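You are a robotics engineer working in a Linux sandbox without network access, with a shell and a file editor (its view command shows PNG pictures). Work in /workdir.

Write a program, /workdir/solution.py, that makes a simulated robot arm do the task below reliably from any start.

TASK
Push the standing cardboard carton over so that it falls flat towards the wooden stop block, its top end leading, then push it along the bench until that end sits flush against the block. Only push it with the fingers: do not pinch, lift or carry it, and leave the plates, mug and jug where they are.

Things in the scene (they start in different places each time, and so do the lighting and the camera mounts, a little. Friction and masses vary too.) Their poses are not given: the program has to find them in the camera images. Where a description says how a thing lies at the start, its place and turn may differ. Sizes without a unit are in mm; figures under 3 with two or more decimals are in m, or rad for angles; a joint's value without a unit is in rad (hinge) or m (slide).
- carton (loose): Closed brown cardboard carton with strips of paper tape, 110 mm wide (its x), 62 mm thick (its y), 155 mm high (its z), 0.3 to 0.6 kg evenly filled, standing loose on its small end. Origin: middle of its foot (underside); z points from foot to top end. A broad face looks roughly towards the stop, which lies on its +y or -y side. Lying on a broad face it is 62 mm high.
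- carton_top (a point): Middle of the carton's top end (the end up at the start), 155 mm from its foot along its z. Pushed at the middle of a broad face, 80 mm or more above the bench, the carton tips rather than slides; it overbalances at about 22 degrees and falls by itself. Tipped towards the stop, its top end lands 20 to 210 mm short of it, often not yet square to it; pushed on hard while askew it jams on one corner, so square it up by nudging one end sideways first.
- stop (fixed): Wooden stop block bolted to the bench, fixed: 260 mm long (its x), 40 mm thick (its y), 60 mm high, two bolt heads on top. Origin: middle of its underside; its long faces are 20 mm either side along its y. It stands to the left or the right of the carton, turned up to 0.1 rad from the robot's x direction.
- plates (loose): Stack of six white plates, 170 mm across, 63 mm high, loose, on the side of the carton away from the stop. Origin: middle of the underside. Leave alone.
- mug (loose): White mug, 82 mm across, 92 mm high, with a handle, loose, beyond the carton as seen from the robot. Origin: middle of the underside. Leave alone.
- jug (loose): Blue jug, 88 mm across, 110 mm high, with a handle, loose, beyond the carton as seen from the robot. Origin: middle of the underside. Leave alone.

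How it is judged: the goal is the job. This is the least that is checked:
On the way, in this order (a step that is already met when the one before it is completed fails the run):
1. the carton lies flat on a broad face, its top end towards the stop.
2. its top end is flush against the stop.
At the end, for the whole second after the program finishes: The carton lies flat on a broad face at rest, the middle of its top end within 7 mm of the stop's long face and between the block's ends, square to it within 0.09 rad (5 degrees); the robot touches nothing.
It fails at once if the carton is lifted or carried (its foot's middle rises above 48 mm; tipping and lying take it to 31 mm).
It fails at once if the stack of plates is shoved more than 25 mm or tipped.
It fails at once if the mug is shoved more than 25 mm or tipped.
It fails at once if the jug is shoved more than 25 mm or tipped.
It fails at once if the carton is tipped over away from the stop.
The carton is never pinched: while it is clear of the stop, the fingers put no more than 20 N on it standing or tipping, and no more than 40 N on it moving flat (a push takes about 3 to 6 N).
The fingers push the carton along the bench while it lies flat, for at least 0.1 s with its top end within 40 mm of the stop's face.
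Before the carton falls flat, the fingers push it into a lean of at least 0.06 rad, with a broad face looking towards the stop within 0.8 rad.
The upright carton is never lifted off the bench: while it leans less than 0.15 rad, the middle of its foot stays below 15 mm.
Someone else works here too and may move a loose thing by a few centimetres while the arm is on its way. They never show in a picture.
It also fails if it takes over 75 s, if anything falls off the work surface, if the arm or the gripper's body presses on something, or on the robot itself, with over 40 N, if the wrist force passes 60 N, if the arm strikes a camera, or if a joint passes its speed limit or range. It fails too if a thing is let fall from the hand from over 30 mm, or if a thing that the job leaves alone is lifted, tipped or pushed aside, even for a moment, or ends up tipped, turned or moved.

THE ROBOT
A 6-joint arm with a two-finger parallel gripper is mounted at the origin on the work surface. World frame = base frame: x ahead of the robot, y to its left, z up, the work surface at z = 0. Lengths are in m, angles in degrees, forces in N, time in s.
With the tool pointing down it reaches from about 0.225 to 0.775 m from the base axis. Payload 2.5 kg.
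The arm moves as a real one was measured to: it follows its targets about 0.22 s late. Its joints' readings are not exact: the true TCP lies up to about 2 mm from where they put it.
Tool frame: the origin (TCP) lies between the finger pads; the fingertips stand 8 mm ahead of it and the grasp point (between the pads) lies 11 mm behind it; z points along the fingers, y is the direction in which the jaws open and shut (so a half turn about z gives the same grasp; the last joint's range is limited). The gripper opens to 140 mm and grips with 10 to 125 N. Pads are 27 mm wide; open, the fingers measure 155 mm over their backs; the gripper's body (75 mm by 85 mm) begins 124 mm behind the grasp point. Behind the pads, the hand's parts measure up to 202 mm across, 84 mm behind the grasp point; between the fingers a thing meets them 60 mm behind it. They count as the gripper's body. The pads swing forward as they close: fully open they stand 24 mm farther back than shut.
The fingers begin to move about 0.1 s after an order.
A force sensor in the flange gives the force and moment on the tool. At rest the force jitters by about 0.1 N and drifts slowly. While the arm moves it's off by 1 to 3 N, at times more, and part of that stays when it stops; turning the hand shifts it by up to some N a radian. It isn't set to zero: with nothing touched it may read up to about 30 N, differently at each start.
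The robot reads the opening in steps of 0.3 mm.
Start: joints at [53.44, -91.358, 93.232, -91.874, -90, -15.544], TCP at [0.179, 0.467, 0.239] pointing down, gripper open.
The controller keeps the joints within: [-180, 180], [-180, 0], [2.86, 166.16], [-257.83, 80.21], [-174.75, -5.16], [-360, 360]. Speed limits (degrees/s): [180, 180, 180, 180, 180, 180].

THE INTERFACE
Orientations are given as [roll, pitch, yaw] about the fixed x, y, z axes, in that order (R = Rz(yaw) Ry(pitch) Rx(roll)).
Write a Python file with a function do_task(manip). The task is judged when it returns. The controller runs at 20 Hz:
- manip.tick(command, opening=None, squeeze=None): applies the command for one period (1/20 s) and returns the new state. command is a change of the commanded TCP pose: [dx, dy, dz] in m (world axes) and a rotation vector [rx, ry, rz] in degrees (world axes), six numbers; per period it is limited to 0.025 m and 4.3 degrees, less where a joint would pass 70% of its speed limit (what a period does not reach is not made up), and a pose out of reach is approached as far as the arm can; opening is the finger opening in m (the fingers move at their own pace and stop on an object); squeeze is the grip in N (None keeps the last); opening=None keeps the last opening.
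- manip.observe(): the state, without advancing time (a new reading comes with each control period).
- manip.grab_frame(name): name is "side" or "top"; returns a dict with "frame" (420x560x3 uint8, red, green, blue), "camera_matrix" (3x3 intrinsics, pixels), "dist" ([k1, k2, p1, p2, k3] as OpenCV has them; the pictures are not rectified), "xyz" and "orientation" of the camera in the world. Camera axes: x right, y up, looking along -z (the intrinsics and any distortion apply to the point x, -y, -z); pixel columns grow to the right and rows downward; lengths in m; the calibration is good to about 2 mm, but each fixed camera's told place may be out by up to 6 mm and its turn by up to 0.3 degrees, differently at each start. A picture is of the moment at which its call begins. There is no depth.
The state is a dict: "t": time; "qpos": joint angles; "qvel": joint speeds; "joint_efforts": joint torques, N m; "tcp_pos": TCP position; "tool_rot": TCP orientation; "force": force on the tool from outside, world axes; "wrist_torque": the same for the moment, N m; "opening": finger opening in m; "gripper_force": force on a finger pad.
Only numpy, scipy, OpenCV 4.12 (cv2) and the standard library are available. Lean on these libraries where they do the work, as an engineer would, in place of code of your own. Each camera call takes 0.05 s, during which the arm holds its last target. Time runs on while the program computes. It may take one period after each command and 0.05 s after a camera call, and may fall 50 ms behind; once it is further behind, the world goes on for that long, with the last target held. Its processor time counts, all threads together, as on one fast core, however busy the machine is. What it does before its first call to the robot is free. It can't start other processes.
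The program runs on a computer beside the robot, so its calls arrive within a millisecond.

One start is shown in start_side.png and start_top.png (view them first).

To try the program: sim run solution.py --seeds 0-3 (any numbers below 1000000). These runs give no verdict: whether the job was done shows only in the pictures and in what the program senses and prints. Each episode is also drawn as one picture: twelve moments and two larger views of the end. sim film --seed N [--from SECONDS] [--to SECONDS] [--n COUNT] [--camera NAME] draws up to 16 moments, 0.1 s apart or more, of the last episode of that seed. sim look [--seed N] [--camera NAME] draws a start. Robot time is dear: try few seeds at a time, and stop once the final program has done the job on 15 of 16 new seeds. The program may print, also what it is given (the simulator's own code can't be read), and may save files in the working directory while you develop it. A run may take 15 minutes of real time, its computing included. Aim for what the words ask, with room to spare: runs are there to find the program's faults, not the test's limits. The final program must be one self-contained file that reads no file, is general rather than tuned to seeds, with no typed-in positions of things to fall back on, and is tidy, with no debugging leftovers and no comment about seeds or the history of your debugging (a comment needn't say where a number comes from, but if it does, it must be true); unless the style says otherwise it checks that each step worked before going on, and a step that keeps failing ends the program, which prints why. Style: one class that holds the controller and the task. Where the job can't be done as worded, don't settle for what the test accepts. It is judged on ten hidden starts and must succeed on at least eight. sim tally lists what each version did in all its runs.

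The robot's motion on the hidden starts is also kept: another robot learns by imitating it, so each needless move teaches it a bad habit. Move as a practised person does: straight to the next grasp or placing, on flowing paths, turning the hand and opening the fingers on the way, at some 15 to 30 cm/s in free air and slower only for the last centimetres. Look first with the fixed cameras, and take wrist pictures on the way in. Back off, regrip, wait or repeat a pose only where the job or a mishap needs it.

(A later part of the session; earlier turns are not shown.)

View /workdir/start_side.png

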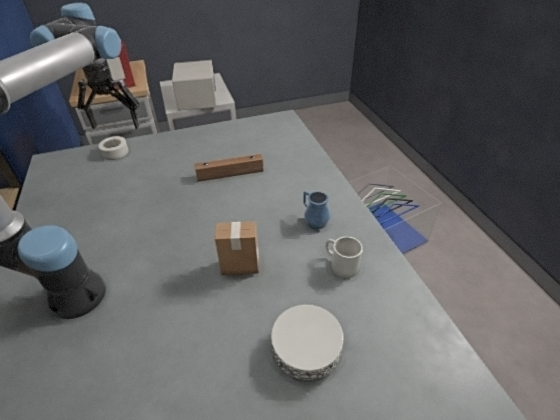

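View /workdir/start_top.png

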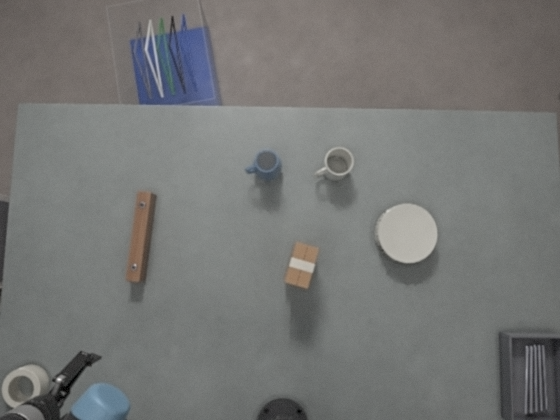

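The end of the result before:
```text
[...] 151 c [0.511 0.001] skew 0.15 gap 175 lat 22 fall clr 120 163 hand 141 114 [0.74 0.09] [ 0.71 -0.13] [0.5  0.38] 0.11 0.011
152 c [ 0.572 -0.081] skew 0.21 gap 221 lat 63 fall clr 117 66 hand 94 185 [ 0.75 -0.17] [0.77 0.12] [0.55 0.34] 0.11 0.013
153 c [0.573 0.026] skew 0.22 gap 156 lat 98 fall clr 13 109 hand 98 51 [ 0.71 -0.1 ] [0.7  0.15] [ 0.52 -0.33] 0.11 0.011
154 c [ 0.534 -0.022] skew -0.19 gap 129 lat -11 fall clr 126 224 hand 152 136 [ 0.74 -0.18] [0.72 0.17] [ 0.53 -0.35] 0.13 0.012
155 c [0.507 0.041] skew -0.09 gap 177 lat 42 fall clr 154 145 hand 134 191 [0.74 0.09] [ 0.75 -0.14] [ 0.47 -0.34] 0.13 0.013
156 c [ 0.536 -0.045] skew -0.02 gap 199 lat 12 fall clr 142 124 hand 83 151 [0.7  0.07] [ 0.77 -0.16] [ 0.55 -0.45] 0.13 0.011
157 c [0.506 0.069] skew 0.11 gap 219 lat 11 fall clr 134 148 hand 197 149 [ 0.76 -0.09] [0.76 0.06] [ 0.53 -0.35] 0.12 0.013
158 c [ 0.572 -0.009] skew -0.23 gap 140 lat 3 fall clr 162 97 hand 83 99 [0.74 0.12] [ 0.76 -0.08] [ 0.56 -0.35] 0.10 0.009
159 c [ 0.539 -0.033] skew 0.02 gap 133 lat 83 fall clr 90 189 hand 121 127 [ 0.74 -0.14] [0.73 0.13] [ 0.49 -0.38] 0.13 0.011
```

```bash
cd /workdir; cat > solution.py <<'E'
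"""Tip a standing carton towards a stop block and push it flush against it.

The fingers stay spread and push with their tips. Two contacts on one face make the
carton follow the hand's turns, so it is squared up and steered as it is pushed.

A pose on the bench is (x, y, heading): the middle of a box's footprint and the
direction in which it is pushed. A hand pose is (x, y, z, yaw, pitch) of the TCP.
"""
import itertools

import cv2
import numpy as np
from scipy.interpolate import BSpline
from scipy.optimize import least_squares
from scipy.spatial.transform import Rotation

# Boxes: size along the heading, across it, and upwards (m).
STANDING = (0.062, 0.110, 0.155)
LYING = (0.155, 0.110, 0.062)
STOP = (0.040, 0.260, 0.060)
CORNERS = np.array(list(itertools.product((-0.5, 0.5), (-0.5, 0.5), (0.0, 1.0))))
VESSEL_RADIUS = 0.044
HANDLE_REACH = 0.062
HANDLE_RADIUS = 0.015

# Arm: Denavit-Hartenberg (d, a, alpha), used only to tell what the arm hides.
LINKS = ((0.1625, 0, np.pi / 2), (0, -0.425, 0), (0, -0.3922, 0),
         (0.1333, 0, np.pi / 2), (0.0997, 0, -np.pi / 2), (0.0996, 0, 0))

# Hand.
OPENING = 0.066
TILT = np.radians(20)       # fingers lean forward, so only their tips touch
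TIP_AHEAD = 0.004           # fingertips ahead of the TCP at this opening
PAD_HALF_WIDTH = 0.0135
HAND_HALF_WIDTH = 0.065     # up to the height of the jug's rim
TIP_HEIGHT = 0.118
SLIDE_HEIGHT = 0.024
TIP_LEAN = np.radians(31)
STANDOFF = 0.016

# Motion.
PERIOD = 0.05
LAG = 0.22
ACCELERATION = 0.6
FREE_SPEED = 0.25
PUSH_SPEED = 0.13
TOUCH_SPEED = 0.07
SEAT_SPEED = 0.012
TURN_LENGTH = 0.2           # metres of path that a radian of hand turn counts for
TURN_RADIUS = 0.08          # tightest turn in which the carton keeps to both fingers

# Forces (N), tolerances and tries.
SEAT_FORCE = 5.0
BLOCKED_FORCE = 14.0
FLUSH_GAP = 0.004
FLUSH_SKEW = 0.04
TRIES = 4


class CartonTask:
    """Perception, planning and control for the whole job."""

    def __init__(self, manip):
        self.manip = manip
        self.state = manip.observe()
        _, pitch, yaw = np.radians(self.state["tool_rot"])
        self.target = np.r_[self.state["tcp_pos"], yaw, pitch]
        self.velocity = np.zeros(3)
        self.speed = 0.0
        self.cameras = {}
        self.vessels = {}
        self.shape = STANDING
        self.carton = self.stop = self.side = None

    # ------------------------------------------------------------------ the task

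    def run(self):
        self.survey()
        self.topple()
        self.seat()

    def topple(self):
        """Tip the carton over, turning it first if it would land badly."""
        for _ in range(TRIES):
            turn = self.approach()
            if turn:
                self.turn_standing(turn)
            else:
                self.tip()
                if self.shape == LYING:
                    return
        raise RuntimeError("the carton does not fall over")

    def seat(self):
        """Push the lying carton to the stop until it is felt and seen to be flush."""
        for _ in range(TRIES):
            self.approach()
            touched = self.push_home()
            self.withdraw()
            self.locate(LYING)
            gap, offset, skew = self.against_stop(self.carton)
            report = (f"gap {gap * 1e3:.1f} mm, {offset * 1e3:.0f} mm off the block's middle, "
                      f"skew {np.degrees(skew):.1f} deg")
            if abs(offset) > STOP[1] / 2:
                raise RuntimeError(f"the carton is past the end of the stop: {report}")
            if touched and gap < FLUSH_GAP and abs(skew) < FLUSH_SKEW:
                print(f"Carton flush: {report}")
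                return
            print(f"Not seated yet: {report}")
        raise RuntimeError("the carton does not sit flush against the stop")

    def approach(self):
        """Bring the fingertips behind the carton, following it if someone moves it.

        Returns the turn that the standing carton needs before it is tipped.
        """
        for _ in range(5 * TRIES):
            planned = self.carton
            turn = self.choose_turn() if self.shape == STANDING else 0.0
            height = TIP_HEIGHT if self.shape == STANDING and not turn else SLIDE_HEIGHT
            path = self.approach_path(height)
            limit = np.r_[np.full(len(path) - 1, FREE_SPEED), TOUCH_SPEED]
            rest, last_look = self.state["force"], self.state["t"]
            for remaining in self.follow(path, limit):
                if np.linalg.norm(self.state["force"] - rest) > BLOCKED_FORCE:
                    self.halt()
                    raise RuntimeError("the hand met something on its way to the carton")
                if self.state["t"] - last_look > (0.19 if remaining < 0.2 else 0.49):
                    last_look = self.state["t"]
                    self.glance()
                    if np.abs((self.carton - planned) * (1, 1, 0.1)).max() > 0.005:
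                        break
            else:
                return turn
        raise RuntimeError("the carton does not stay in one place")

    def turn_standing(self, turn):
        """Slide the standing carton round by pushing it near its foot."""
        poses = self.turn_path(turn)
        path = np.vstack([self.target, self.hand_at(poses, SLIDE_HEIGHT)])
        self.push_along(path, TOUCH_SPEED)
        self.carton = poses[-1]
        self.move(self.curve([self.hand_at(self.carton, 0.05, back=0.025)]), FREE_SPEED, TOUCH_SPEED)

    def tip(self):
        """Carry the contact point on its arc about the carton's front bottom edge."""
        thick = STANDING[0]
        lean = np.linspace(0, TIP_LEAN, 12)
        forward = thick * (1 - np.cos(lean)) + TIP_HEIGHT * np.sin(lean)
        height = TIP_HEIGHT * np.cos(lean) + thick * np.sin(lean)
        arc = [self.hand_at(self.carton, z, back=-s) for s, z in zip(forward, height)]
        self.push_along(np.vstack([self.target, arc]), 0.1)
        self.shape, self.carton = LYING, self.landing(self.carton)
        self.move(self.curve([self.hand_at(self.carton, 0.12, back=0.03),
                              self.hand_at(self.carton, 0.075, back=0.035)]), 0.15, TOUCH_SPEED)
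        self.locate(LYING, STANDING)

    def push_along(self, path, speed):
        """Push gently along a path; stop if the carton resists more than it should."""
        rest = self.state["force"]
        for _ in self.follow(path, np.r_[np.full(len(path) - 1, speed), 0.0]):
            if np.linalg.norm(self.state["force"] - rest) > BLOCKED_FORCE:
                self.halt()
                raise RuntimeError("the standing carton is blocked")

    def push_home(self):
        """Steer the lying carton square and on to the stop. True if the stop was felt."""
        poses, _ = self.plan_push(self.carton)
        normal = self.direction(self.stop[2])
        beyond = poses[-1] + np.outer(np.linspace(0.001, 0.015, 15), np.r_[normal, 0])
        poses = np.vstack([poses, beyond])
        gap, _, skew = self.against_stop(poses)
        corner_gap = gap - LYING[1] / 2 * np.abs(np.sin(skew))
        limit = np.interp(corner_gap, (0.005, 0.012, 0.03), (SEAT_SPEED, 0.05, PUSH_SPEED))
        limit[0] = min(limit[0], TOUCH_SPEED)
        path = np.vstack([self.target, self.hand_at(poses, SLIDE_HEIGHT)])
        rest = self.state["force"]
        history = []
        for _ in self.follow(path, np.r_[TOUCH_SPEED, limit]):
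            resistance = (rest - self.state["force"])[:2] @ normal
            history.append(resistance)
            if resistance > max(np.median(history), 0) + SEAT_FORCE:
                break
        else:
            self.carton = poses[-1]
            return False
        reached = np.linalg.norm(path[1:, :2] - self.state["tcp_pos"][:2], axis=1).argmin()
        self.carton = poses[reached]
        self.halt()
        return True

    def withdraw(self):
        """Take the fingers back and up, off the carton."""
        back = np.r_[-self.direction(self.carton[2]), 0, 0, 0]
        up = np.array([0, 0, 1, 0, 0])
        self.move(self.curve([self.target + 0.02 * back, self.target + 0.045 * back + 0.06 * up]),
                  FREE_SPEED, 0.0)

    # ------------------------------------------------------------------ planning

    @staticmethod
    def direction(heading):
        return np.stack([np.cos(heading), np.sin(heading)], axis=-1)

    def advance(self, pose, distance):
        moved = np.array(pose, float)
        moved[..., :2] += distance * self.direction(moved[..., 2])
        return moved

    def landing(self, standing):
        return self.advance(standing, (STANDING[0] + LYING[0]) / 2)

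    def relative(self, points, pose):
        """Points as (ahead of, to the left of) a pose."""
        delta = points[..., :2] - pose[..., :2]
        cos, sin = np.cos(pose[..., 2]), np.sin(pose[..., 2])
        return delta[..., 0] * cos + delta[..., 1] * sin, delta[..., 1] * cos - delta[..., 0] * sin

    def against_stop(self, lying):
        """Gap, sideways offset and skew of a lying carton's top end at the stop's face."""
        ahead, left = self.relative(self.advance(lying, LYING[0] / 2), self.stop)
        return -ahead - STOP[0] / 2, left, lying[..., 2] - self.stop[2]

    def clearance(self, poses, shape, with_hand=True):
        """Distance of the carton, and of the hand behind it, from the mug and the jug."""
        discs = np.vstack(list(self.vessels.values()))
        ahead, left = self.relative(discs, poses[..., None, :])
        parts = [(0.0, shape[0] / 2, shape[1] / 2)]
        if with_hand:
            parts.append((-shape[0] / 2 - 0.04, 0.025, HAND_HALF_WIDTH))
        return np.min([np.hypot(np.maximum(np.abs(ahead - middle) - length, 0),
                                np.maximum(np.abs(left) - width, 0)) - discs[:, 2]
                       for middle, length, width in parts], axis=(0, -1))

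    def plan_push(self, lying):
        """Carton poses up to the stop, and how far the best route falls short of a good one.

        The top end runs along a cubic and the carton stays tangent to it. The point of
        arrival is chosen for gentle turns, full support on the block and clearance.
        """
        gap, offset, skew = self.against_stop(lying)
        length = max(gap - np.clip(gap - 2 * TURN_RADIUS * abs(skew), 0, 0.02) * 0.75,
                     LYING[1] / 2 * abs(skew), 0.002)
        drift = np.tan(skew) * length
        spare = max(length / TURN_RADIUS - abs(skew), 0) * length / 6
        shift = np.linspace(-1, 1, 41)[:, None] * min(spare, 0.25 * length)
        t = np.linspace(0, 1, 30)
        left = offset + drift * (t - t**2 / 2) + shift * (3 * t**2 - 2 * t**3)
        angle = np.arctan((drift * (1 - t) + shift * 6 * (t - t**2)) / length)
        ahead = np.broadcast_to(length * t - gap, left.shape)
        if gap > length:
            straight = np.linspace(length - gap, 0, 16)[1:]
            ahead = np.hstack([ahead, np.broadcast_to(straight, (len(left), 15))])
            left, angle = (np.pad(a, ((0, 0), (0, 15)), "edge") for a in (left, angle))
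        normal = self.direction(self.stop[2])
        across = self.direction(self.stop[2] + np.pi / 2)
        tops = self.stop[:2] + (ahead[..., None] - STOP[0] / 2) * normal + left[..., None] * across
        routes = self.advance(np.dstack([tops, self.stop[2] + angle]), -LYING[0] / 2)

        overhang = np.abs(left[:, -1]) - (STOP[1] - LYING[1]) / 2
        clear = self.clearance(routes[:, ::3], LYING).min(axis=1)
        cost = (0.1 * np.abs(shift[:, 0]) + np.maximum(overhang + 0.02, 0)
                + 2 * np.maximum(0.04 - clear, 0))
        best = cost.argmin()
        return routes[best], max(overhang[best] - 0.015, 0) + 2 * max(0.015 - clear[best], 0)

    def turn_path(self, turn):
        """Poses of the standing carton on an arc that turns it by the given angle."""
        heading = self.carton[2] + np.linspace(0, turn, 12)
        inward = np.sign(turn) * TURN_RADIUS * self.direction(heading + np.pi / 2)
        return np.c_[self.carton[:2] + inward[0] - inward, heading]

    def choose_turn(self):
        """The smallest turn after which the carton falls clear and can reach the block."""
        best_turn, best_cost = 0.0, np.inf
        for turn in (0.0, 0.15, -0.15, 0.25, -0.25, 0.35, -0.35, 0.5, -0.5):
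            poses = self.turn_path(turn)
            landed = self.landing(poses[-1])
            gap, _, skew = self.against_stop(landed)
            cost = (self.plan_push(landed)[1]
                    + 4 * max(0.02 - self.clearance(landed, LYING, with_hand=False), 0))
            if turn:
                cost += (0.005 + 0.01 * abs(turn)
                         + 4 * max(0.01 - self.clearance(poses, STANDING).min(), 0)
                         + 4 * max(0.012 + LYING[1] / 2 * abs(skew) - gap, 0))
            if cost < best_cost:
                best_turn, best_cost = turn, cost
            if best_cost < 0.005:
                break
        return best_turn

    def hand_at(self, pose, height, back=0.0):
        """Hand pose with the fingertips' leading edges at the carton's rear face."""
        lead = TIP_AHEAD * np.sin(TILT) + PAD_HALF_WIDTH * np.cos(TILT)
        drop = TIP_AHEAD * np.cos(TILT) - PAD_HALF_WIDTH * np.sin(TILT)
        x, y, heading = self.advance(pose, -self.shape[0] / 2 - back - lead).T
        yaw = heading + (np.pi if self.side < 0 else 0)
        return np.stack(np.broadcast_arrays(x, y, height + drop, yaw, -self.side * TILT), axis=-1)

    def approach_path(self, height):
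        """A curve to just behind the carton; over its top if the hand is not behind it yet."""
        goal = self.hand_at(self.carton, height, back=STANDOFF)
        behind = -self.relative(self.target, np.r_[goal[:2], self.carton[2]])[0] + STANDOFF
        if behind > 0.008:
            return self.curve([self.hand_at(self.carton, height, np.clip(behind, 0.032, 0.08)), goal])
        above = self.shape[2] + 0.05
        points = [self.hand_at(self.carton, above, back=0.0),
                  self.hand_at(self.carton, above - 0.01, back=0.06),
                  self.hand_at(self.carton, height, back=0.055), goal]
        if self.target[2] < self.shape[2] + 0.02:
            points = points[2:]
        return self.curve(points)

    def curve(self, points):
        """A spline from the present target, leaving in the direction the hand is moving."""
        lead = min(0.15 * np.linalg.norm(self.velocity),
                   0.3 * np.linalg.norm(points[0][:3] - self.target[:3]))
        onward = np.r_[self.velocity / (np.linalg.norm(self.velocity) + 1e-9), 0, 0]
        control = np.vstack([self.target, self.target + lead * onward, *points])
        knots = np.r_[0, 0, np.linspace(0, 1, len(control) - 1), 1, 1]
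        return BSpline(knots, control, 2)(np.linspace(0, 1, 120))

    # ------------------------------------------------------------------ control

    def send(self, pose):
        """Command one period's step towards a hand pose."""
        step = pose - self.target
        step /= max(1.0, np.linalg.norm(step[:3]) / 0.0245, np.linalg.norm(step[3:]) / 0.07)
        before, after = (Rotation.from_euler("ZY", p[3:]) for p in (self.target, self.target + step))
        turn = (after * before.inv()).as_rotvec(degrees=True)
        self.state = self.manip.tick(np.r_[step[:3], turn], opening=OPENING)
        self.target = self.target + step

    def follow(self, path, limit):
        """Run along a path under per-point speed limits; yields the distance left each period."""
        steps = np.diff(path, axis=0) * (1, 1, 1, TURN_LENGTH, TURN_LENGTH)
        along = np.r_[0, np.cumsum(np.linalg.norm(steps, axis=1) + 1e-9)]
        braking = np.minimum.accumulate((limit**2 + 2 * ACCELERATION * along)[::-1])[::-1]
        squared_limit = braking - 2 * ACCELERATION * along
        done = 0.0
        while done < along[-1]:
            # Time spent on a picture is made up, which keeps the pace even.
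            dt = min(self.manip.observe()["t"] - self.state["t"] + PERIOD, 2 * PERIOD)
            allowed = np.interp(done + self.speed * dt / 2, along, squared_limit)
            self.speed = min(self.speed + ACCELERATION * dt, np.sqrt(max(allowed, SEAT_SPEED**2)))
            done = min(done + self.speed * dt, along[-1])
            start = self.target[:3]
            self.send(np.array([np.interp(done, along, column) for column in path.T]))
            self.velocity = (self.target[:3] - start) / dt
            yield along[-1] - done

    def move(self, path, speed, end_speed):
        for _ in self.follow(path, np.r_[np.full(len(path) - 1, speed), end_speed]):
            pass

    def halt(self):
        """Take the target back to where the arm is, so that it presses no further."""
        self.send(np.r_[self.state["tcp_pos"], self.target[3:]])
        self.speed, self.velocity = 0.0, np.zeros(3)

    # ------------------------------------------------------------------ perception

    def grab(self, name):
        """A picture and the arm's outline at that moment; registers the camera on first use."""
        arm = self.arm_spheres()
        shot = self.manip.grab_frame(name)
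        if name not in self.cameras:
            turn = Rotation.from_euler("xyz", shot["orientation"], degrees=True).as_matrix()
            self.cameras[name] = {"K": np.array(shot["camera_matrix"]), "dist": np.array(shot["dist"]),
                                  "xyz": np.array(shot["xyz"]), "R": turn * (1, -1, -1)}
        return shot["frame"], arm

    @staticmethod
    def project(camera, points):
        """World points to pixels of the undistorted picture."""
        local = (points - camera["xyz"]) @ camera["R"]
        return local[:, :2] / local[:, 2:] * camera["K"][0, 0] + camera["K"][:2, 2]

    @staticmethod
    def back_project(camera, pixels, height):
        """Undistorted pixels to (x, y) on a level plane."""
        rays = np.c_[pixels, np.ones(len(pixels))] @ np.linalg.inv(camera["K"]).T @ camera["R"].T
        return (camera["xyz"] + rays * (height - camera["xyz"][2]) / rays[:, 2:])[:, :2]

    @staticmethod
    def window(camera, image, corner, size, zoom):
        """An undistorted, enlarged part of a picture."""
        view = camera["K"].copy()
        view[:2, 2] -= corner
        view[:2] *= zoom
        maps = cv2.initUndistortRectifyMap(camera["K"], camera["dist"], None, view,
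                                           tuple(int(s * zoom) for s in size), cv2.CV_32FC1)
        return cv2.remap(image, *maps, cv2.INTER_LINEAR)

    @staticmethod
    def warmth(frame):
        """Red minus blue over brightness, zero on the bench: brown is positive, blue negative."""
        red, green, blue = cv2.split(cv2.GaussianBlur(frame.astype(np.float32), (0, 0), 0.6))
        warm = (red - blue) / (red + green + blue + 10)
        return warm - np.median(warm[len(warm) // 3::4, ::4])

    def silhouette(self, camera, pose, shape):
        cos, sin = np.cos(pose[2]), np.sin(pose[2])
        corners = CORNERS * shape @ np.array([[cos, sin, 0], [-sin, cos, 0], [0, 0, 1]])
        pixels = self.project(camera, corners + (pose[0], pose[1], 0))
        return pixels[cv2.convexHull(pixels.astype(np.float32), returnPoints=False)[:, 0]]

    @staticmethod
    def outside(points, polygon):
        """Signed distance of points from the sides of a convex polygon."""
        sides = np.roll(polygon, -1, axis=0) - polygon
        normals = sides[:, ::-1] * (1, -1) / (np.linalg.norm(sides, axis=1, keepdims=True) + 1e-9)
        return (points @ normals.T - (polygon * normals).sum(axis=1)).max(axis=1)

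    def arm_spheres(self):
        """Spheres (x, y, z, radius) that cover the forearm, the wrist and the hand."""
        state = self.manip.observe()
        frame, frames = np.diag([-1.0, -1, 1, 1]), []
        for q, (d, a, alpha) in zip(np.radians(state["qpos"]), LINKS):
            link = np.eye(4)
            link[:3, :3] = Rotation.from_euler("ZX", (q, alpha)).as_matrix()
            link[:3, 3] = a * np.cos(q), a * np.sin(q), d
            frame = frame @ link
            frames.append(frame)
        at, axis = ([f[:3, column] for f in frames] for column in (3, 2))
        _, jaw, along = Rotation.from_euler("xyz", state["tool_rot"], degrees=True).as_matrix().T
        tcp, half = np.array(state["tcp_pos"]), state["opening"] / 2
        rods = [(at[1], at[2], 0.055), (at[2] - 0.03 * axis[2], at[3], 0.06),
                (at[3] - 0.03 * axis[3], at[4], 0.06), (at[4] - 0.03 * axis[4], tcp - 0.16 * along, 0.06)]
        for out in (jaw, -jaw):
            knuckle = tcp - 0.09 * along + (half + 0.02) * out
            rods += [(tcp - 0.15 * along + 0.03 * out, knuckle, 0.03),
                     (tcp - 0.13 * along, tcp - 0.07 * along + half * out, 0.025),
                     (knuckle, tcp + (half + 0.004) * out, 0.021)]
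        return np.vstack([np.linspace(np.r_[a, r], np.r_[b, r], 12) for a, b, r in rods])

    def hidden(self, camera, pixels, arm):
        centres = self.project(camera, arm[:, :3])
        radii = arm[:, 3] * camera["K"][0, 0] / ((arm[:, :3] - camera["xyz"]) @ camera["R"][:, 2])
        return (np.linalg.norm(pixels[:, None] - centres, axis=2) < radii + 2).any(axis=1)

    def outline(self, name, warm, arm, around, other):
        """Edge pixels of the brown box near a polygon, away from the arm and the other box."""
        camera, zoom = self.cameras[name], 3
        corner = around.min(axis=0) - 30
        patch = self.window(camera, warm, corner, np.ptp(around, axis=0) + 60, zoom)
        other_pixels = np.round((other - corner) * zoom).astype(np.int32)
        cv2.fillConvexPoly(patch, other_pixels, 0)
        cv2.polylines(patch, [other_pixels], True, 0, 5 * zoom)
        brown = patch[patch > 0.06]
        if brown.size < 60 * zoom**2:
            return np.empty((0, 2))
        mask = (patch > np.median(brown) / 2).astype(np.uint8)
        contours = [c[:, 0] for c in cv2.findContours(mask, cv2.RETR_EXTERNAL, cv2.CHAIN_APPROX_NONE)[0]
                    if cv2.contourArea(c) > 25 * zoom**2]
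        if not contours:
            return np.empty((0, 2))
        points = np.vstack(contours)
        hull = cv2.convexHull(points)[:, 0] / zoom + corner
        points = points[::zoom] / zoom + corner
        # The tape cuts notches into the brown area; those edges lie inside its hull.
        keep = (self.outside(points, hull) > -1) & (self.outside(points, other) > 4)
        return points[keep & ~self.hidden(camera, points, arm)]

    def carton_outline(self, name, warm, arm):
        camera = self.cameras[name]
        return self.outline(name, warm, arm, self.silhouette(camera, self.carton, self.shape),
                            self.silhouette(camera, self.stop, STOP))

    def fit(self, outlines, start, shape):
        """Box pose that explains the outlines, and the share of them that it explains.

        The share is zero if too little of the box shows to fix its pose.
        """
        if sum(map(len, outlines.values())) < 40:
            return start, 0.0

        def residuals(pose):
            return np.concatenate([self.outside(points, self.silhouette(self.cameras[name], pose, shape))
                                   for name, points in outlines.items()])

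        scale = np.array([0.001, 0.001, 0.015])
        pose = start
        for loss, width in (("soft_l1", 2.0), ("cauchy", 0.7)):
            result = least_squares(residuals, pose, loss=loss, f_scale=width, x_scale=scale,
                                   max_nfev=20, ftol=1e-3)
            pose = result.x
        good = np.abs(result.fun) < 1.3
        weakest = np.linalg.eigvalsh((result.jac * scale).T @ (result.jac * scale))[0]
        pose[2] = self.stop[2] + (pose[2] - self.stop[2] + np.pi / 2) % np.pi - np.pi / 2
        return pose, good.mean() * (weakest > 0.3)

    def glance(self):
        """Update the carton's pose from the camera that the arm blocks least."""
        arm = self.arm_spheres()

        def blocked(name):
            polygon = self.silhouette(self.cameras[name], self.carton, self.shape)
            rim = np.linspace(polygon, np.roll(polygon, 1, axis=0), 5).reshape(-1, 2)
            return self.hidden(self.cameras[name], rim, arm).mean()

        name = "top" if blocked("top") <= blocked("side") + 0.1 else "side"
        frame, arm = self.grab(name)
        warm = self.warmth(frame)
        pose, share = self.fit({name: self.carton_outline(name, warm, arm)}, self.carton, self.shape)
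        if share > 0.75:
            self.carton = pose

    def locate(self, *shapes):
        """Find the carton with both cameras, and which of the given ways it lies."""
        for _ in range(TRIES):
            shots = {name: self.grab(name) for name in self.cameras}
            outlines = {name: self.carton_outline(name, self.warmth(frame), arm)
                        for name, (frame, arm) in shots.items()}
            for shape in shapes:
                start = self.advance(self.carton, (shape[0] - self.shape[0]) / 2)
                pose, share = self.fit(outlines, start, shape)
                if share > 0.7:
                    self.carton, self.shape = pose, shape
                    return
            self.send(self.target)
            self.speed = 0.0
        raise RuntimeError("the carton is not where it should be in the pictures")

    def survey(self):
        """Find everything, and bring the two cameras into agreement on the carton and the stop."""
        shots = {name: self.grab(name) for name in ("top", "side")}
        warm = {name: self.warmth(frame) for name, (frame, _) in shots.items()}
        self.find_boxes(warm["top"])
        outlines = []
        for name, camera in self.cameras.items():
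            carton = self.silhouette(camera, self.carton, STANDING)
            stop = self.silhouette(camera, self.stop, STOP)
            outlines.append([self.outline(name, warm[name], shots[name][1], *pair)[::2]
                             for pair in ((carton, stop), (stop, carton))])

        def unpack(values):
            cameras = [{**camera, "xyz": camera["xyz"] + error[:3],
                        "R": cv2.Rodrigues(error[3:])[0] @ camera["R"]}
                       for camera, error in zip(self.cameras.values(), values[6:].reshape(2, 6))]
            return values[:3], values[3:6], cameras

        spread = np.tile(np.repeat((0.003, 0.003), 3), 2)

        def residuals(values):
            carton, stop, cameras = unpack(values)
            edges = [self.outside(points, self.silhouette(camera, pose, shape))
                     for camera, pair in zip(cameras, outlines)
                     for points, pose, shape in zip(pair, (carton, stop), (STANDING, STOP))]
            return np.r_[0.3 * np.arcsinh(np.concatenate(edges)), values[6:] / spread]

        result = least_squares(residuals, np.r_[self.carton, self.stop, np.zeros(12)],
                               method="lm", x_scale="jac", ftol=1e-3)
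        self.carton, self.stop, cameras = unpack(result.x)
        self.cameras = dict(zip(self.cameras, cameras))
        self.find_vessels(shots["top"][0], warm["top"])

    def find_boxes(self, warm):
        """Rough poses of the carton and the stop, told apart by their size in the top view."""
        camera = self.cameras["top"]
        flat = self.window(camera, warm, (0, 0), warm.shape[::-1], 1)
        mask = cv2.morphologyEx((flat > 0.07).astype(np.uint8), cv2.MORPH_CLOSE, np.ones((17, 17)))
        blobs = [c[:, 0] for c in cv2.findContours(mask, cv2.RETR_EXTERNAL, cv2.CHAIN_APPROX_NONE)[0]]
        found = []
        for label, shape in (("carton", STANDING), ("stop", STOP)):
            options = []
            for blob in blobs:
                points = self.back_project(camera, blob, shape[2]).astype(np.float32)
                centre, (a, b), angle = cv2.minAreaRect(points)
                misfit = abs(min(a, b) - shape[0]) + abs(max(a, b) - shape[1])
                options.append((misfit, *centre, np.radians(angle + 90 * (a > b)) % np.pi))
            if not options or min(options)[0] > 0.05:
                raise RuntimeError(f"the {label} is not in the top picture")
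            found.append(np.array(min(options)[1:]))
        self.carton, self.stop = found
        self.side = np.sign(self.stop[1] - self.carton[1])
        if self.side < 0:
            self.carton[2] -= np.pi
            self.stop[2] -= np.pi

    def find_vessels(self, frame, warm):
        """The mug and the jug as discs (x, y, radius) for body and handle, found by their rims."""
        camera, cell = self.cameras["top"], 0.003
        origin = self.carton[:2] + (0.03, -0.4)
        to_world = np.array([[0, cell, origin[0]], [cell, 0, origin[1]], [0, 0, 1]])
        distance = np.hypot(*np.mgrid[-20:21, -20:21]) * cell
        bright = np.log(frame.astype(np.float32).mean(axis=2) + 10)
        for label, image, radius, height in (("mug", bright, 0.038, 0.092), ("jug", -warm, 0.034, 0.08)):
            plane = np.c_[np.eye(3)[:, :2], (0, 0, height) - camera["xyz"]]
            flat = self.window(camera, image, (0, 0), image.shape[::-1], 1)
            level = cv2.warpPerspective(flat, camera["K"] @ camera["R"].T @ plane @ to_world, (267, 115),
                                        flags=cv2.INTER_LINEAR | cv2.WARP_INVERSE_MAP)
            thin, wide = (np.exp(-0.5 * ((distance - radius) / w)**2) for w in (0.003, 0.008))
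            ring = (thin / thin.sum() - wide / wide.sum()).astype(np.float32)
            peak = cv2.minMaxLoc(cv2.filter2D(level, -1, ring))[3]
            centre = (to_world @ (*peak, 1))[:2]
            ridges = cv2.morphologyEx(level, cv2.MORPH_TOPHAT, np.ones((9, 9)))
            polar = cv2.warpPolar(ridges, (24, 72), peak, 24, cv2.INTER_LINEAR)
            bearing = np.pi / 2 - polar[:, 18:23].sum(axis=1).argmax() * np.pi / 36
            self.vessels[label] = np.array([[*centre, VESSEL_RADIUS],
                                            [*centre + HANDLE_REACH * self.direction(bearing), HANDLE_RADIUS]])


def do_task(manip):
    try:
        CartonTask(manip).run()
    except RuntimeError as reason:
        print(f"Stopped: {reason}")
E
cat > off.py <<'E'
import pickle,glob,time,cv2,numpy as np,solution as S
np.set_printoptions(precision=4,suppress=True,linewidth=200)
D=[pickle.load(open(f,'rb')) for f in sorted(glob.glob('d/s*.pkl'))]
class M:
    def __init__(s,d): s.d=d
    def observe(s): return s.d[0]
    def grab_frame(s,n): return s.d[1][n]
if __name__=='__main__':
  for d in D:
    T=S.CartonTask(M(d));t=time.process_time();T.survey();t1=time.process_time();tn=T.choose_turn();t2=time.process_time()
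    print(T.carton,T.stop,tn,'%.3f %.3f'%(t1-t,t2-t1),[(T.cameras[n]['xyz']-d[1][n]['xyz'])*1e3 for n in T.cameras])
    for n in T.cameras:
        t=time.process_time();f,arm=T.grab(n);o=T.carton_outline(n,T.warmth(f),arm);p,sh=T.fit({n:o},T.carton+[.03,-.025,.2],S.STANDING)
        r=T.outside(o,T.silhouette(T.cameras[n],p,S.STANDING))
        print('   ',n,len(o),(p-T.carton)*1e3,'%.2f bias %.2f sd %.2f t %.3f'%(sh,np.median(r),r.std(),time.process_time()-t))
E
python3 off.py
```

```text
[ 0.53    0.0068 -1.8079] [ 0.4846 -0.3808 -1.6565] 0.0 0.167 0.002 [array([ 0.0717,  0.95  , -0.3357]), array([-0.0717, -0.95  ,  0.8136])]
    top 96 [ 0.4106 -0.5011  8.7469] 0.98 bias 0.61 sd 0.43 t 0.029
    side 148 [  0.4675   0.8307 -31.3961] 0.00 bias -0.68 sd 0.43 t 0.037
[ 0.5171  0.006  -1.7058] [ 0.5804 -0.3997 -1.6383] 0.0 0.147 0.001 [array([ 0.5497,  1.2134, -0.3311]), array([-0.5876, -1.2251,  1.8045])]
    top 97 [-0.0356  0.3101 37.9082] 1.00 bias 0.12 sd 0.35 t 0.022
    side 151 [ 0.3455 -1.3915 -3.6006] 0.00 bias -0.94 sd 0.44 t 0.039
[ 0.5439  0.0208 -1.6311] [ 0.5972 -0.3823 -1.5934] 0.0 0.143 0.002 [array([ 0.9421, -2.5198,  0.504 ]), array([-0.9421,  2.5198,  1.1068])]
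    top 101 [-0.0743  0.9888 -9.6922] 0.79 bias 0.83 sd 0.51 t 0.023
    side 147 [ 0.2094 -1.045  10.7893] 0.95 bias 0.14 sd 0.48 t 0.026
[ 0.5569 -0.0432 -1.7363] [ 0.5234 -0.3418 -1.5264] 0.0 0.141 0.002 [array([-1.0169,  0.0932, -0.0259]), array([ 1.0308, -0.0504,  2.0766])]
    top 101 [ 0.5716 -0.3497 36.1665] 1.00 bias 0.37 sd 0.36 t 0.026
    side 155 [-0.4966  0.1093  0.8675] 0.00 bias -0.67 sd 0.40 t 0.030
[0.5221 0.0808 1.7307] [0.4551 0.3777 1.473 ] 0.0 0.144 0.002 [array([-0.0246,  0.1772, -0.1343]), array([ 0.0246, -0.1772, -0.0172])]
    top 102 [ -2.08     0.6179 -26.488 ] 0.85 bias 0.64 sd 0.55 t 0.023
    side 128 [ 0.4378 -0.4049 -3.2988] 1.00 bias -0.10 sd 0.33 t 0.025
[ 0.5595  0.0581 -1.6777] [ 0.525  -0.3526 -1.6332] 0.0 0.119 0.001 [array([0.2449, 0.1467, 0.6554]), array([-0.2448, -0.1467,  0.6905])]
    top 101 [ 0.678  -1.0547 35.3584] 1.00 bias 0.09 sd 0.41 t 0.021
    side 137 [ -0.2532   1.113  -24.1998] 0.99 bias -0.35 sd 0.40 t 0.026
[ 0.5459 -0.0633  1.5887] [0.5243 0.3595 1.5419] 0.0 0.118 0.002 [array([0.7498, 1.2435, 0.072 ]), array([-0.7498, -1.2435,  0.1971])]
    top 102 [-0.2793 -0.9623 20.7388] 0.99 bias 0.11 sd 0.51 t 0.024
    side 137 [   1.2547    2.6162 -125.0585] 0.83 bias -0.27 sd 0.82 t 0.025
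[ 0.5401  0.0921 -1.5129] [ 0.5587 -0.3595 -1.5028] 0.0 0.124 0.001 [array([-0.4437,  1.3798,  0.1046]), array([ 0.4438, -1.3798,  0.814 ])]
    top 104 [ 0.7699 -0.3268 21.2588] 1.00 bias -0.03 sd 0.41 t 0.022
    side 119 [  -0.9142   -0.4178 -113.6611] 0.87 bias -0.34 sd 0.61 t 0.023
```

```bash
cd /workdir; cat > ov.py <<'E'
from off import *
def tile(T,n,f,arm,Z=6,sz=(90,90)):
    cam=T.cameras[n];sil=T.silhouette(cam,T.carton,T.shape);c=sil.mean(0)-np.array(sz)/2
    im=np.ascontiguousarray(T.window(cam,f,c,sz,Z)[...,::-1])
    for p in T.carton_outline(n,T.warmth(f),arm): cv2.circle(im,tuple(((p-c)*Z).round().astype(int).tolist()),1,(0,255,0),-1)
    cv2.polylines(im,[((sil-c)*Z).round().astype(np.int32)],True,(0,0,255),1)
    return im
if __name__=='__main__':
  o=[]
  for d in D:
    T=S.CartonTask(M(d));T.survey()
    o+=[tile(T,n,*T.grab(n),5,(80,80)) for n in T.cameras]
  cv2.imwrite('m.png',np.vstack([np.hstack(o[i:i+4]) for i in range(0,16,4)]))
E
python3 ov.py
```

View /workdir/m.png

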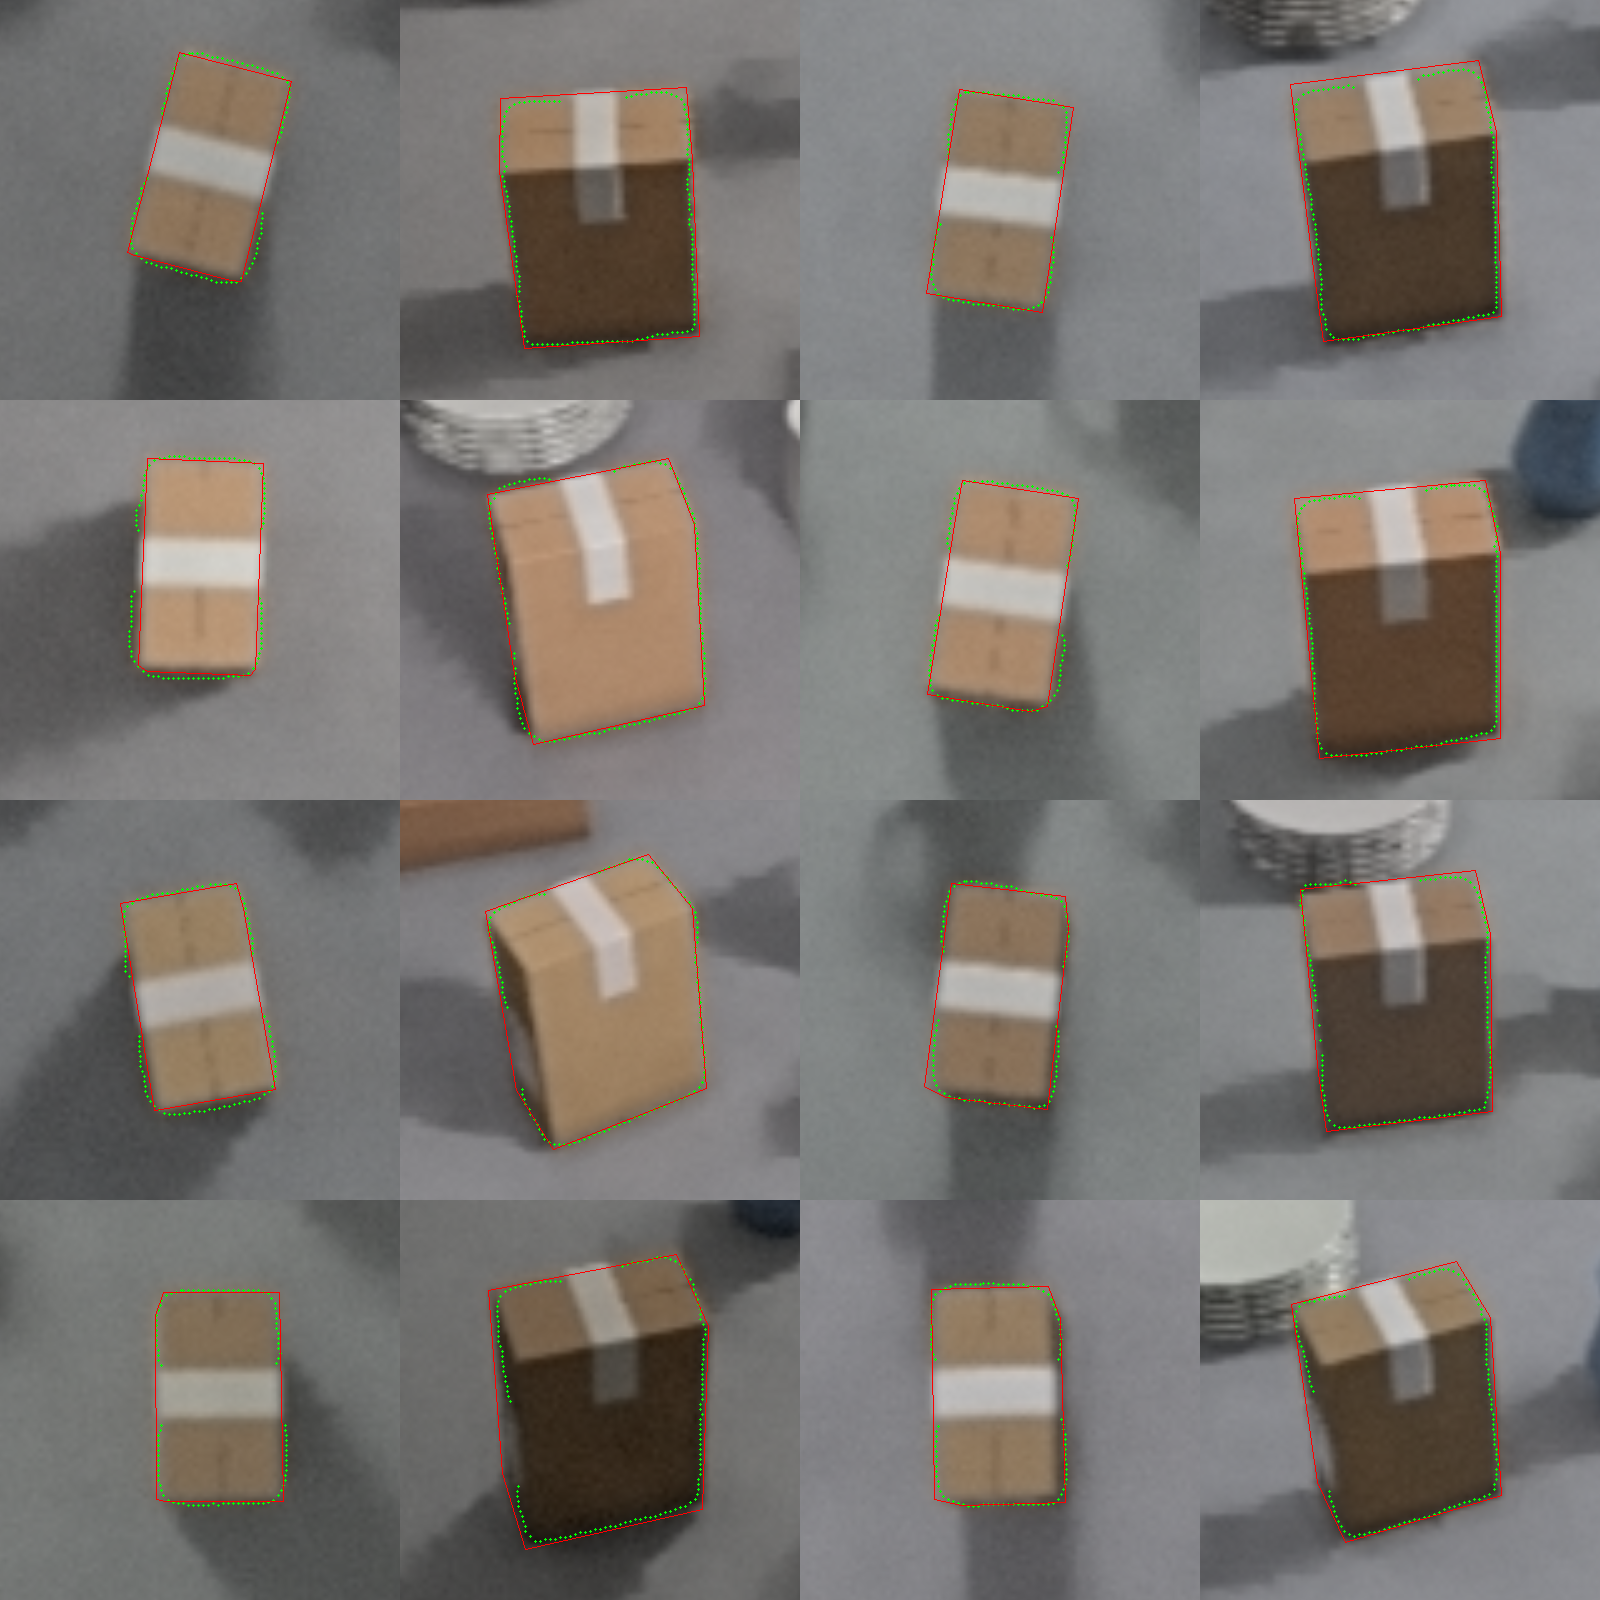

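```bash
cd /workdir; python3 - <<'E'
s=open('solution.py').read()
a=s.index('    @staticmethod\n    def warmth');b=s.index('    def silhouette')
s=s[:a]+'''    @staticmethod
    def warmth(frame):
        """Red minus blue, zero on the bench (brown is positive, blue negative), in two layers.

        The first is divided by brightness and tells colours apart in any light. The second
        is not, so shadows do not shift its edges.
        """
        red, green, blue = cv2.split(cv2.GaussianBlur(frame.astype(np.float32), (0, 0), 0.6))
        total = red + green + blue + 10
        ratio = (red - blue) / total
        ratio -= np.median(ratio[len(ratio) // 3::4, ::4])
        return cv2.merge([ratio, ratio * total])

'''+s[b:]
a=s.index('        other_pixels =');b=s.index('        contours = [c')
s=s[:a]+'''        ratio, amount = cv2.split(patch)
        level = cv2.dilate(amount, np.ones((5 * zoom, 5 * zoom)))
        mask = ((ratio > 0.04) & (amount > np.maximum(level / 2, 6))).astype(np.uint8)
        other_pixels = np.round((other - corner) * zoom).astype(np.int32)
        cv2.fillConvexPoly(mask, other_pixels, 0)
        cv2.polylines(mask, [other_pixels], True, 0, 5 * zoom)
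'''+s[b:]
s=s.replace('self.find_boxes(warm["top"])','self.find_boxes(warm["top"][..., 0])').replace('[0], warm["top"])','[0], warm["top"][..., 0])')
s=s.replace("weakest > 0.3","weakest > 0.1").replace('("cauchy", 0.7)','("cauchy", 1.0)').replace("max_nfev=20, ftol=1e-3","max_nfev=20, ftol=1e-4")
open('solution.py','w').write(s)
E
python3 off.py; python3 ov.py
```

View /workdir/m.png

```text
[ 0.5311  0.0065 -1.807 ] [ 0.4856 -0.3802 -1.6563] 0.0 0.128 0.002 [array([-0.1165,  0.9925, -0.4803]), array([ 0.1165, -0.9925,  0.1673])]
    top 96 [ 0.1067 -0.0117 -2.7169] 1.00 bias 0.31 sd 0.29 t 0.022
    side 150 [-0.4842 -0.2449 12.8358] 1.00 bias -0.06 sd 0.33 t 0.025
[ 0.5181  0.0054 -1.682 ] [ 0.5809 -0.399  -1.6392] 0.0 0.113 0.001 [array([ 0.4078,  1.0707, -0.7692]), array([-0.4078, -1.0707,  1.3272])]
    top 96 [-0.2348  0.6073  6.0073] 1.00 bias 0.28 sd 0.32 t 0.019
    side 151 [ -0.2371  -1.5785 -19.0509] 0.98 bias -0.15 sd 0.37 t 0.023
[ 0.5454  0.0208 -1.6326] [ 0.5986 -0.3834 -1.5901] 0.0 0.108 0.001 [array([ 1.0965, -2.3294,  0.6857]), array([-1.0965,  2.3294,  1.7343])]
    top 98 [-0.2522  0.059   7.4578] 1.00 bias 0.23 sd 0.47 t 0.017
    side 153 [  0.2505  -0.1757 -10.7591] 1.00 bias 0.01 sd 0.33 t 0.019
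[ 0.5577 -0.0434 -1.7112] [ 0.5239 -0.3414 -1.5253] 0.0 0.116 0.001 [array([-1.2469,  0.0597, -0.088 ]), array([ 1.247 , -0.0597,  1.1997])]
    top 100 [ 0.8147  0.0911 -2.8278] 1.00 bias 0.08 sd 0.37 t 0.020
    side 155 [-0.5376 -0.3361 -1.6447] 1.00 bias -0.01 sd 0.35 t 0.022
[0.5225 0.0798 1.7522] [0.456  0.3768 1.4757] 0.0 0.111 0.002 [array([-0.0915,  0.3014,  0.0702]), array([ 0.0916, -0.3014, -0.451 ])]
    top 101 [-0.4288  0.2089 -3.6754] 1.00 bias 0.31 sd 0.31 t 0.023
    side 124 [ 0.3903 -0.1898 -0.9179] 1.00 bias -0.06 sd 0.29 t 0.021
[ 0.5601  0.0566 -1.6653] [ 0.5252 -0.3527 -1.636 ] 0.0 0.105 0.001 [array([ 0.1811, -0.2618,  0.6338]), array([-0.1811,  0.2617,  0.3802])]
    top 96 [ 0.8121 -0.4908  7.1086] 1.00 bias -0.22 sd 0.31 t 0.020
    side 133 [-0.381   1.0731 -5.7363] 1.00 bias -0.13 sd 0.40 t 0.021
[ 0.5474 -0.0623  1.5862] [0.5261 0.3596 1.5429] 0.0 0.097 0.001 [array([ 0.9024,  1.1437, -0.2037]), array([-0.9024, -1.1437, -0.4129])]
    top 103 [-0.3099 -0.7103 14.7145] 1.00 bias 0.24 sd 0.42 t 0.020
    side 151 [  0.6361   1.0909 -31.0898] 0.98 bias -0.30 sd 0.49 t 0.020
[ 0.5408  0.0924 -1.5097] [ 0.5592 -0.3588 -1.5033] 0.0 0.115 0.001 [array([-0.3756,  1.2422, -0.0278]), array([ 0.3756, -1.2422,  0.3161])]
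    top 98 [ 0.6303 -0.2731 10.7291] 0.99 bias -0.20 sd 0.32 t 0.021
    side 111 [ -0.4679   0.2127 -22.0488] 0.99 bias -0.19 sd 0.47 t 0.019
```

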